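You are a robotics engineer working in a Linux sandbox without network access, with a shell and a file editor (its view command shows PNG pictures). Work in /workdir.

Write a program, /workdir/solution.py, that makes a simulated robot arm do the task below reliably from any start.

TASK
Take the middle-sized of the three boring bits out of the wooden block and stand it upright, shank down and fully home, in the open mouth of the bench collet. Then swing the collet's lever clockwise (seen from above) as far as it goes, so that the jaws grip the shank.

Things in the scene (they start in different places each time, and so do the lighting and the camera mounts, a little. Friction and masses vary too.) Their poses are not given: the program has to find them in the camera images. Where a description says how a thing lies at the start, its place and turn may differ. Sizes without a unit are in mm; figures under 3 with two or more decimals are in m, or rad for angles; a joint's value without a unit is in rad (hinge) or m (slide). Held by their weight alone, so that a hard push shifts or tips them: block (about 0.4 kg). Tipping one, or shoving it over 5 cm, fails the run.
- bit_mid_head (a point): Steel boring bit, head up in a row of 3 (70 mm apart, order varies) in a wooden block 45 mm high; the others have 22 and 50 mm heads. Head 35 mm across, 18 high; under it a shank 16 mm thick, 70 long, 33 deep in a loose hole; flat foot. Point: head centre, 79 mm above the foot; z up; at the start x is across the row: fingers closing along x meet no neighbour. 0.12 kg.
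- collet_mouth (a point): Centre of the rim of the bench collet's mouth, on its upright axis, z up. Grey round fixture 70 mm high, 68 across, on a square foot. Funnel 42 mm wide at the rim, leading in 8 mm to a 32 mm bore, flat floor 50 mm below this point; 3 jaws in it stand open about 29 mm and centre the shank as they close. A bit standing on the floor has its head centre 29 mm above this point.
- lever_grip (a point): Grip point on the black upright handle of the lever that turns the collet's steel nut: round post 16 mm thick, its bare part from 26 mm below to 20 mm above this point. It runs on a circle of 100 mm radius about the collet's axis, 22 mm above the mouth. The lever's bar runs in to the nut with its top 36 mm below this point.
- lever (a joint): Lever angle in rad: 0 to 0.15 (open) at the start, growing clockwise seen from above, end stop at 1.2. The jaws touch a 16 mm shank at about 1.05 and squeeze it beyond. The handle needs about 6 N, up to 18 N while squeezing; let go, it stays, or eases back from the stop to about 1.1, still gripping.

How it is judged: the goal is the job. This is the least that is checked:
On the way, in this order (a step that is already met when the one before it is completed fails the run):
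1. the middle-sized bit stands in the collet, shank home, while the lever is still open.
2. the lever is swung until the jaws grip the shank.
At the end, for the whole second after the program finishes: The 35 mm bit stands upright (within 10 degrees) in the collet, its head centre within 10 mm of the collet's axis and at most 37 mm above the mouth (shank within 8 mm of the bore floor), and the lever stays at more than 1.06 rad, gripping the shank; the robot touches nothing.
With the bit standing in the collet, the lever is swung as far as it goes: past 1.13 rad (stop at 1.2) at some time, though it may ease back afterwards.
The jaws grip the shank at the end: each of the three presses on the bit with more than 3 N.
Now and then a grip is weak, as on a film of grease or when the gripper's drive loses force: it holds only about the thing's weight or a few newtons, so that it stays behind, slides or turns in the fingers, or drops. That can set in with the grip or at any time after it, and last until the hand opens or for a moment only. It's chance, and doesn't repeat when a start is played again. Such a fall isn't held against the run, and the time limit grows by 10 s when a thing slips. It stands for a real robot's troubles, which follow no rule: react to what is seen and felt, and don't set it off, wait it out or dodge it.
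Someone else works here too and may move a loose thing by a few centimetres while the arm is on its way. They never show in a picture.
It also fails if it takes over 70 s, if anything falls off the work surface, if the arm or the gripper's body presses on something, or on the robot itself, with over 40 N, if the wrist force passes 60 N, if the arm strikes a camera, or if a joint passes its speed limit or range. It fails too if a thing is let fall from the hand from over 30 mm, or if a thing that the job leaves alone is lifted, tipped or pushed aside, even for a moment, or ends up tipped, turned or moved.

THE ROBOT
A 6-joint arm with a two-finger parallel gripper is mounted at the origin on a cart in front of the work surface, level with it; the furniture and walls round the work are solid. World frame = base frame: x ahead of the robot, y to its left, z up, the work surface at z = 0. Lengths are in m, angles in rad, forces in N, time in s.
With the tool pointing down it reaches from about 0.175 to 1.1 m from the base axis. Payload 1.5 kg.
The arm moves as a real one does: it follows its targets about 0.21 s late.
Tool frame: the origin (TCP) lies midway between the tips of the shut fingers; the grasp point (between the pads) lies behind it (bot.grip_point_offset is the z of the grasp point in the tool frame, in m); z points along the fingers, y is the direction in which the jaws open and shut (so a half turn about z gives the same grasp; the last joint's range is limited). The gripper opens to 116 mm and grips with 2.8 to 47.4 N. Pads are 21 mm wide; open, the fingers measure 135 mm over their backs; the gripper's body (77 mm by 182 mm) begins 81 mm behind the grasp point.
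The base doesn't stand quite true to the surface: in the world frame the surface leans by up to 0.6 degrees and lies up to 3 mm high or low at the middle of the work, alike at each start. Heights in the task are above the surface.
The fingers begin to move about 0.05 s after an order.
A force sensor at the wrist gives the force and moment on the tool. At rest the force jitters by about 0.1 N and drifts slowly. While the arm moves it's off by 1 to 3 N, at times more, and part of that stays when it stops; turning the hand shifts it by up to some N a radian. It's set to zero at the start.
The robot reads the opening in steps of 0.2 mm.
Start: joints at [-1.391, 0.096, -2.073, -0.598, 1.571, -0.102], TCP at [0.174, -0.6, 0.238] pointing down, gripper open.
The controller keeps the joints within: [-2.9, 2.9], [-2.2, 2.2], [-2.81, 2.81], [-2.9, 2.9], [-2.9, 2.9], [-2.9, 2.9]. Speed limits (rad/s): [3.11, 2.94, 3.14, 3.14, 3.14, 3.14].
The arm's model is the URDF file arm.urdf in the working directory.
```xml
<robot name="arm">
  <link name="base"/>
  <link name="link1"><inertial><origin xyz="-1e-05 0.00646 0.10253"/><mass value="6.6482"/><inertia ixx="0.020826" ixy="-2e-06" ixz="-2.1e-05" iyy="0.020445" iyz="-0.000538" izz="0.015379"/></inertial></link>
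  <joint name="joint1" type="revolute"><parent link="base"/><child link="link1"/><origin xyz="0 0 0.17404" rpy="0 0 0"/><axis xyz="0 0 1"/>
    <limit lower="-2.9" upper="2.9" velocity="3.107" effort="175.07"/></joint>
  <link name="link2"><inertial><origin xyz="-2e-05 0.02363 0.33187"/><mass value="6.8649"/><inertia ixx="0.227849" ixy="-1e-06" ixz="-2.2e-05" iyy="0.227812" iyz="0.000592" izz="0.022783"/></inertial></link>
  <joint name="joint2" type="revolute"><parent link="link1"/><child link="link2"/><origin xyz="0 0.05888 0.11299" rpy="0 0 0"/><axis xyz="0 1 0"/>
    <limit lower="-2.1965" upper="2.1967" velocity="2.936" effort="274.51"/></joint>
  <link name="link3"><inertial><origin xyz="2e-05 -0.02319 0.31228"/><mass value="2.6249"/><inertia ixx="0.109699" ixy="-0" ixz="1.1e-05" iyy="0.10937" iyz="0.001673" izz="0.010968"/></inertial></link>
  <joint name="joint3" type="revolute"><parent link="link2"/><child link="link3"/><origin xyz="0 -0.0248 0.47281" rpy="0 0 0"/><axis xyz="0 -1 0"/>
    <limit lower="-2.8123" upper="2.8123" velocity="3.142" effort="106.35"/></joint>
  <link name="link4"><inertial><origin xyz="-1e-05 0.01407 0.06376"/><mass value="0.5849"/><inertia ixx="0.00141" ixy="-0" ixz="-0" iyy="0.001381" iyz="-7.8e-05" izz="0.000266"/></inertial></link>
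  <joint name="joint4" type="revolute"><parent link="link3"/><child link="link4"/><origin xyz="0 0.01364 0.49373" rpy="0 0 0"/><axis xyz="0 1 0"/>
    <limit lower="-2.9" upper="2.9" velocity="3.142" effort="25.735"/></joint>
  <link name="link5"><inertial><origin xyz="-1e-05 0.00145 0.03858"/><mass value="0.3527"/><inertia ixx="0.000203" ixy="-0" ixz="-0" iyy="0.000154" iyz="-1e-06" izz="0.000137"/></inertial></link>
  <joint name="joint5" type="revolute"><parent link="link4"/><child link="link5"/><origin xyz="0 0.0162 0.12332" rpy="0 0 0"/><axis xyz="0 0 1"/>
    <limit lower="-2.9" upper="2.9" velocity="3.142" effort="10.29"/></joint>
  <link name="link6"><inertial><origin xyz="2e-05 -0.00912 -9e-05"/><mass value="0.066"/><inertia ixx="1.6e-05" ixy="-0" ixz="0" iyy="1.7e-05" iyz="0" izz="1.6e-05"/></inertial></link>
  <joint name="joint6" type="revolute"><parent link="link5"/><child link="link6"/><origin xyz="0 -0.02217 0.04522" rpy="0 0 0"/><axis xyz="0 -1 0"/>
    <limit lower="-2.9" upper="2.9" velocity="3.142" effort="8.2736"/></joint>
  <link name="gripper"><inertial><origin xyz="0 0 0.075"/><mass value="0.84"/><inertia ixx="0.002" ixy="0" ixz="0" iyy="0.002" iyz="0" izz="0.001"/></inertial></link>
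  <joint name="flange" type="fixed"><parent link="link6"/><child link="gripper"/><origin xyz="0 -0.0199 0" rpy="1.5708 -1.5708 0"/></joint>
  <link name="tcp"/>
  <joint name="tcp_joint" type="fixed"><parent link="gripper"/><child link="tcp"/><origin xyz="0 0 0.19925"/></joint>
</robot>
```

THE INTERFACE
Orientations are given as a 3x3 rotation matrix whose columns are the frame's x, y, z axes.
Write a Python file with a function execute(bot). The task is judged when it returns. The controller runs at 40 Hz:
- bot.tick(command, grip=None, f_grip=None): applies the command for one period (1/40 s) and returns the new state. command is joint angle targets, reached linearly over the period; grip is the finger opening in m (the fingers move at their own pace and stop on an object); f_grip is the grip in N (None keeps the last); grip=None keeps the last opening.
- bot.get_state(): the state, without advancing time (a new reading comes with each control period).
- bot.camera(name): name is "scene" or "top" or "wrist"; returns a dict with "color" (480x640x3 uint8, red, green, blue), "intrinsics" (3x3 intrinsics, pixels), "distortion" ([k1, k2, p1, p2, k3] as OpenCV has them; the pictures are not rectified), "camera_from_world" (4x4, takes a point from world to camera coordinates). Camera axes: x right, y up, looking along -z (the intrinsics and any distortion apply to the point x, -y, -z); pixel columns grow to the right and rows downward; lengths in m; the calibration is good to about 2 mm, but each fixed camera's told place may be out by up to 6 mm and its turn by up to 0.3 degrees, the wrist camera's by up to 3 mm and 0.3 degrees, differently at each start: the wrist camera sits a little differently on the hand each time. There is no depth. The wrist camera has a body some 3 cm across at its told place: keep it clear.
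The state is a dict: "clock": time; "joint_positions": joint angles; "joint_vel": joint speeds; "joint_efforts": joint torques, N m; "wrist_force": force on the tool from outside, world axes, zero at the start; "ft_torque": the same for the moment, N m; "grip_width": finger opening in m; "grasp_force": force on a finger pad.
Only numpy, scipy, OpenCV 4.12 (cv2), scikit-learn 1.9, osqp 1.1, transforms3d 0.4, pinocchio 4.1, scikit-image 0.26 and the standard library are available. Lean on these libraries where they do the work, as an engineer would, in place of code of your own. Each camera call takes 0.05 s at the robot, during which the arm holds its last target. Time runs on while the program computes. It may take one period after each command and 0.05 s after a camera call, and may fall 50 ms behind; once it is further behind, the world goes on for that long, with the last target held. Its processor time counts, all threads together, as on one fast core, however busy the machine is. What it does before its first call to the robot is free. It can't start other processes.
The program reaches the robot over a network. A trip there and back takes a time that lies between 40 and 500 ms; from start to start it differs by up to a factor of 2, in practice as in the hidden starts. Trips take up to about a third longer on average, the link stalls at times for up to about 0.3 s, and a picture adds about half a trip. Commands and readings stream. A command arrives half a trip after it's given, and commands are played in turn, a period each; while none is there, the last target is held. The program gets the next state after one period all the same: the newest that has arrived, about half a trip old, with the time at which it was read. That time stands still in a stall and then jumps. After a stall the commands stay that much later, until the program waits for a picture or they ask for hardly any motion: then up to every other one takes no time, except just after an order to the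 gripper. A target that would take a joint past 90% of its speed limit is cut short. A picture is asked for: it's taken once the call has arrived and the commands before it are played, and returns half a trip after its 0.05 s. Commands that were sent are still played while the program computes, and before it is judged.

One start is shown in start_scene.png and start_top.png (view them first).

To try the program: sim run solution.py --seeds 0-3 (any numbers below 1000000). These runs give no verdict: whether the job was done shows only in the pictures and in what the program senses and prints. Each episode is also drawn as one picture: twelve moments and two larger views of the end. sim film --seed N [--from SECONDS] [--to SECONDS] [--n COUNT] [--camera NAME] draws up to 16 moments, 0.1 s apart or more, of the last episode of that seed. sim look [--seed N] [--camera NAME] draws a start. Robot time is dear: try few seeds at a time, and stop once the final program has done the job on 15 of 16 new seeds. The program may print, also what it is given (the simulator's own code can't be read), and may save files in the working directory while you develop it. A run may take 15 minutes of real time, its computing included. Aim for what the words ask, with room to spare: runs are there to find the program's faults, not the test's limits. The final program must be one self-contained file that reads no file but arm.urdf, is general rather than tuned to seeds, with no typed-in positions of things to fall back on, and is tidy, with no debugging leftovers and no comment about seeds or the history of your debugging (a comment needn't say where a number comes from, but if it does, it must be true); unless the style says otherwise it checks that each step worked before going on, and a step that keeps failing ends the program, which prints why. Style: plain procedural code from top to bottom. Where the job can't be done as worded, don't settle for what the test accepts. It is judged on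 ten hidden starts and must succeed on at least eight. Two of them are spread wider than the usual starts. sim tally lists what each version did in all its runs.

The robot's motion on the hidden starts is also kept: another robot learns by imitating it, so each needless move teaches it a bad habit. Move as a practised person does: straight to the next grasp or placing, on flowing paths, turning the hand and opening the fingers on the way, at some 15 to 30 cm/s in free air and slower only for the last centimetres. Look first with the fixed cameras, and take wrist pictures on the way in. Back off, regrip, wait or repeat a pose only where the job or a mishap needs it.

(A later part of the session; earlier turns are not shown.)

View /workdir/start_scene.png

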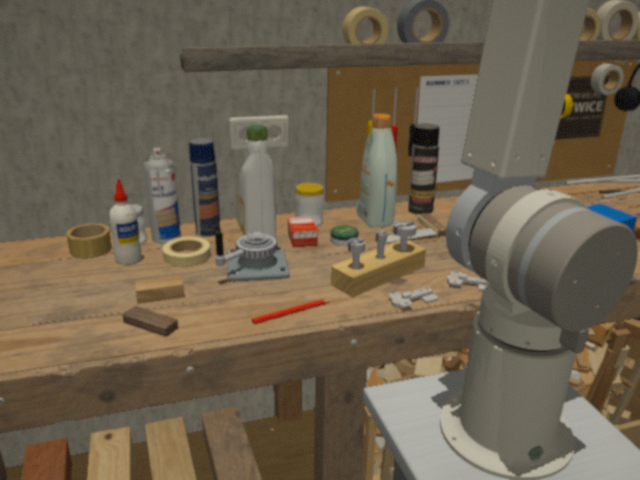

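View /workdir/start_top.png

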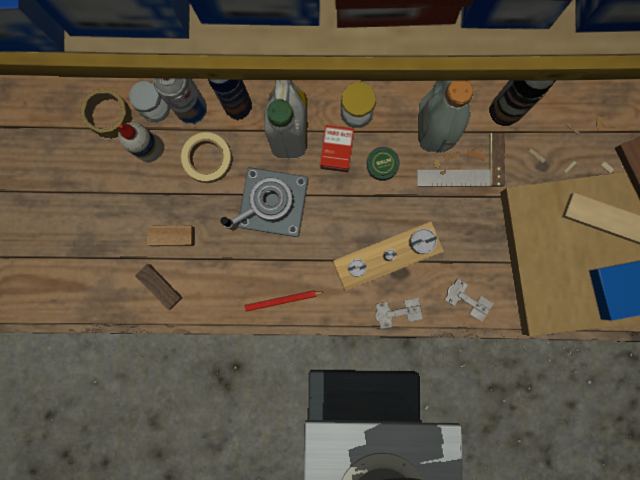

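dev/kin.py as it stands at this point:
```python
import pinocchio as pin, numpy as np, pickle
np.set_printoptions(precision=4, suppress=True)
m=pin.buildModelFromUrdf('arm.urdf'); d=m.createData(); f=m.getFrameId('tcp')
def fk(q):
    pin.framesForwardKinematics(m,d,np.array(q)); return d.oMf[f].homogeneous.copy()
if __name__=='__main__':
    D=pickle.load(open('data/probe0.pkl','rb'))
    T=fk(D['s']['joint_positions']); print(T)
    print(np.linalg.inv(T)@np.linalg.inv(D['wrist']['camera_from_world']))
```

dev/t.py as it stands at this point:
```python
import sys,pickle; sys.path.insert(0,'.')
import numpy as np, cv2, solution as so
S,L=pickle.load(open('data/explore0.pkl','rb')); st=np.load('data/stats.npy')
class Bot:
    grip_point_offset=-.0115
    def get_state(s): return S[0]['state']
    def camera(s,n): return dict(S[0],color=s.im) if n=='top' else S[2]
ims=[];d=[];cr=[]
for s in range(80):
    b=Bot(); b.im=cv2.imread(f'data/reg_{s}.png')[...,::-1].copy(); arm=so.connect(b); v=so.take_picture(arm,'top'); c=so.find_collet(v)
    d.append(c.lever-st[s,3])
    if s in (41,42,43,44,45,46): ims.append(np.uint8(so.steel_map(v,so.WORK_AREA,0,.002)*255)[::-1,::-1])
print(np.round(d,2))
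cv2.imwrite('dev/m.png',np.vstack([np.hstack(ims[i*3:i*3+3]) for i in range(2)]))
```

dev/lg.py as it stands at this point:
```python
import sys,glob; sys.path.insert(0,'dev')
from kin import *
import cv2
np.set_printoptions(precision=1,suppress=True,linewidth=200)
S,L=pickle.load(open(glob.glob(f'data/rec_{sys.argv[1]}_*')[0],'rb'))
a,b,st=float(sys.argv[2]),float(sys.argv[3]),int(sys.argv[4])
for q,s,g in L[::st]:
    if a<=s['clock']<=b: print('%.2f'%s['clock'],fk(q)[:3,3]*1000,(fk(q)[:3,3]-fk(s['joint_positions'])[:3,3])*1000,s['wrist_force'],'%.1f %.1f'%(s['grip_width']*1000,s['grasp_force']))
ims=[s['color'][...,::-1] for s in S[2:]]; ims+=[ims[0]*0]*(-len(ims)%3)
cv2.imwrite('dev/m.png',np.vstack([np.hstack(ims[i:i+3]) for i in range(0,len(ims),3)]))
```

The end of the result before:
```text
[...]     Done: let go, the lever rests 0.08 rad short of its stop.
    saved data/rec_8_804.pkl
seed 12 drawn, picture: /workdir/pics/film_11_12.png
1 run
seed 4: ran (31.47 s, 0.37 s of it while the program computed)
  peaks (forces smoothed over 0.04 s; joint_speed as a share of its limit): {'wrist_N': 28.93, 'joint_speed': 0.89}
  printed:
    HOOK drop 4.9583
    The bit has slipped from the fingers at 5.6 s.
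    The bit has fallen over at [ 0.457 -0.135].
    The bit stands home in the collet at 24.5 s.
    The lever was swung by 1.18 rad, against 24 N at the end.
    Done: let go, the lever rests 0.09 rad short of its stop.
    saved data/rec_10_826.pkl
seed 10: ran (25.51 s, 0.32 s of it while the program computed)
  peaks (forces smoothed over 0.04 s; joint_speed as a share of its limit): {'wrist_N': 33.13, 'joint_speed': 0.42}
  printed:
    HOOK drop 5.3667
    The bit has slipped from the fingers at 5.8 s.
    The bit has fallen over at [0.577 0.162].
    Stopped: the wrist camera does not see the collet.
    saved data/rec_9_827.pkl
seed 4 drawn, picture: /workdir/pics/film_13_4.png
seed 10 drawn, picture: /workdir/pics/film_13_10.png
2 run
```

```bash
cd /workdir; cat > dev/t.py <<'E'
import sys,glob; sys.path.insert(0,'dev')
from kin import *
for k in (8,10):
    S,L=pickle.load(open(glob.glob(f'data/rec_{k}_*')[0],'rb'))
    Q=np.array([q for q,s,g in L]); V=np.abs(np.diff(Q,axis=0))*40; i=np.argmax(V.max(1))
    for j in range(i-30,i+30,4): print(L[j][1]['clock'],Q[j],fk(Q[j])[:3,3],V[j].max().round(2))
    print()
E
python3 dev/t.py;  python3 dev/lg.py 9 0 0 1
```

View /workdir/dev/m.png

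View /workdir/pics/film_13_4.png

```text
19.8917 [ 0.2682  0.0158 -2.4566 -0.9016  1.5708  0.2682] [0.4481 0.1894 0.1312] 0.39
19.9917 [ 0.2688 -0.0109 -2.4525 -0.8708  1.5708  0.2688] [0.4472 0.1895 0.1409] 0.17
20.0917 [ 0.2718 -0.0208 -2.4602 -0.8686  1.5708  0.2718] [0.4429 0.1898 0.1415] 0.17
20.3333 [ 0.2767 -0.0157 -2.4802 -0.9012  1.5687  0.2767] [0.4369 0.19   0.1349] 1.02
20.4333 [ 0.2912  0.0048 -2.5377 -1.0513  1.5469  0.2902] [0.4315 0.19   0.125 ] 2.26
20.5333 [ 0.3138  0.0665 -2.6084 -1.3024  1.507   0.3074] [0.4285 0.1901 0.1149] 2.73
20.6333 [ 0.3385  0.1771 -2.6612 -1.5861  1.461   0.3209] [0.4271 0.1901 0.1062] 3.01
20.7333 [ 0.3652  0.3393 -2.6905 -1.8963  1.4103  0.3294] [0.4262 0.1901 0.0978] 3.21
20.8333 [ 0.3935  0.5432 -2.6913 -2.2186  1.3555  0.332 ] [0.4257 0.1901 0.0886] 3.17
20.9333 [ 0.4186  0.7369 -2.6659 -2.4855  1.3067  0.3286] [0.4251 0.1901 0.0777] 1.71
21.0333 [ 0.4279  0.8331 -2.6433 -2.592   1.2894  0.3268] [0.4243 0.1901 0.0662] 0.5
21.1333 [ 0.4288  0.8821 -2.6283 -2.6258  1.2889  0.3275] [0.4236 0.1901 0.0544] 0.48
21.2333 [ 0.4292  0.9289 -2.612  -2.6561  1.2886  0.3279] [0.4233 0.1901 0.0426] 0.41
21.3333 [ 0.4293  0.9595 -2.6003 -2.675   1.2885  0.3279] [0.4232 0.1901 0.0346] 0.14
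21.4333 [ 0.4293  0.9713 -2.5955 -2.682   1.2885  0.3279] [0.4232 0.1901 0.0315] 0.11

17.175 [-0.0666  0.0642 -2.4063 -0.8997  1.5708  0.2825] [0.509  0.0301 0.1309] 0.38
17.275 [-0.0659  0.038  -2.4027 -0.8699  1.5708  0.2831] [0.508  0.0305 0.1408] 0.17
17.375 [-0.0631  0.0276 -2.4116 -0.8684  1.5708  0.286 ] [0.5036 0.0322 0.1415] 0.18
17.625 [-0.0582  0.0316 -2.4322 -0.9005  1.5686  0.2908] [0.4977 0.0345 0.1349] 1.01
17.725 [-0.0439  0.0506 -2.4893 -1.0485  1.5458  0.3042] [0.4926 0.0363 0.1251] 2.21
17.825 [-0.0215  0.1071 -2.5596 -1.2932  1.5043  0.321 ] [0.4897 0.0374 0.115 ] 2.64
17.925 [ 0.0028  0.2067 -2.6124 -1.5654  1.4568  0.3336] [0.4883 0.0379 0.1063] 2.86
18.025 [ 0.0288  0.3515 -2.6429 -1.859   1.4049  0.3411] [0.4875 0.0381 0.0978] 3.03
18.125 [ 0.0563  0.5348 -2.6466 -2.1634  1.3492  0.3423] [0.487  0.0383 0.0886] 3.01
18.225 [ 0.0803  0.7127 -2.625  -2.4181  1.3001  0.3375] [0.4864 0.0385 0.0777] 1.65
18.325 [ 0.0892  0.8031 -2.6046 -2.5209  1.2829  0.3351] [0.4857 0.0388 0.0662] 0.47
18.425 [ 0.09    0.8499 -2.5907 -2.5536  1.2824  0.3358] [0.485  0.039  0.0544] 0.46
18.525 [ 0.0904  0.8949 -2.5754 -2.5832  1.2821  0.3362] [0.4847 0.0392 0.0427] 0.39
18.625 [ 0.0905  0.9246 -2.5644 -2.6019  1.282   0.3362] [0.4846 0.0392 0.0346] 0.14
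18.725 [ 0.0905  0.9361 -2.5599 -2.6089  1.282   0.3362] [0.4846 0.0392 0.0315] 0.11
```

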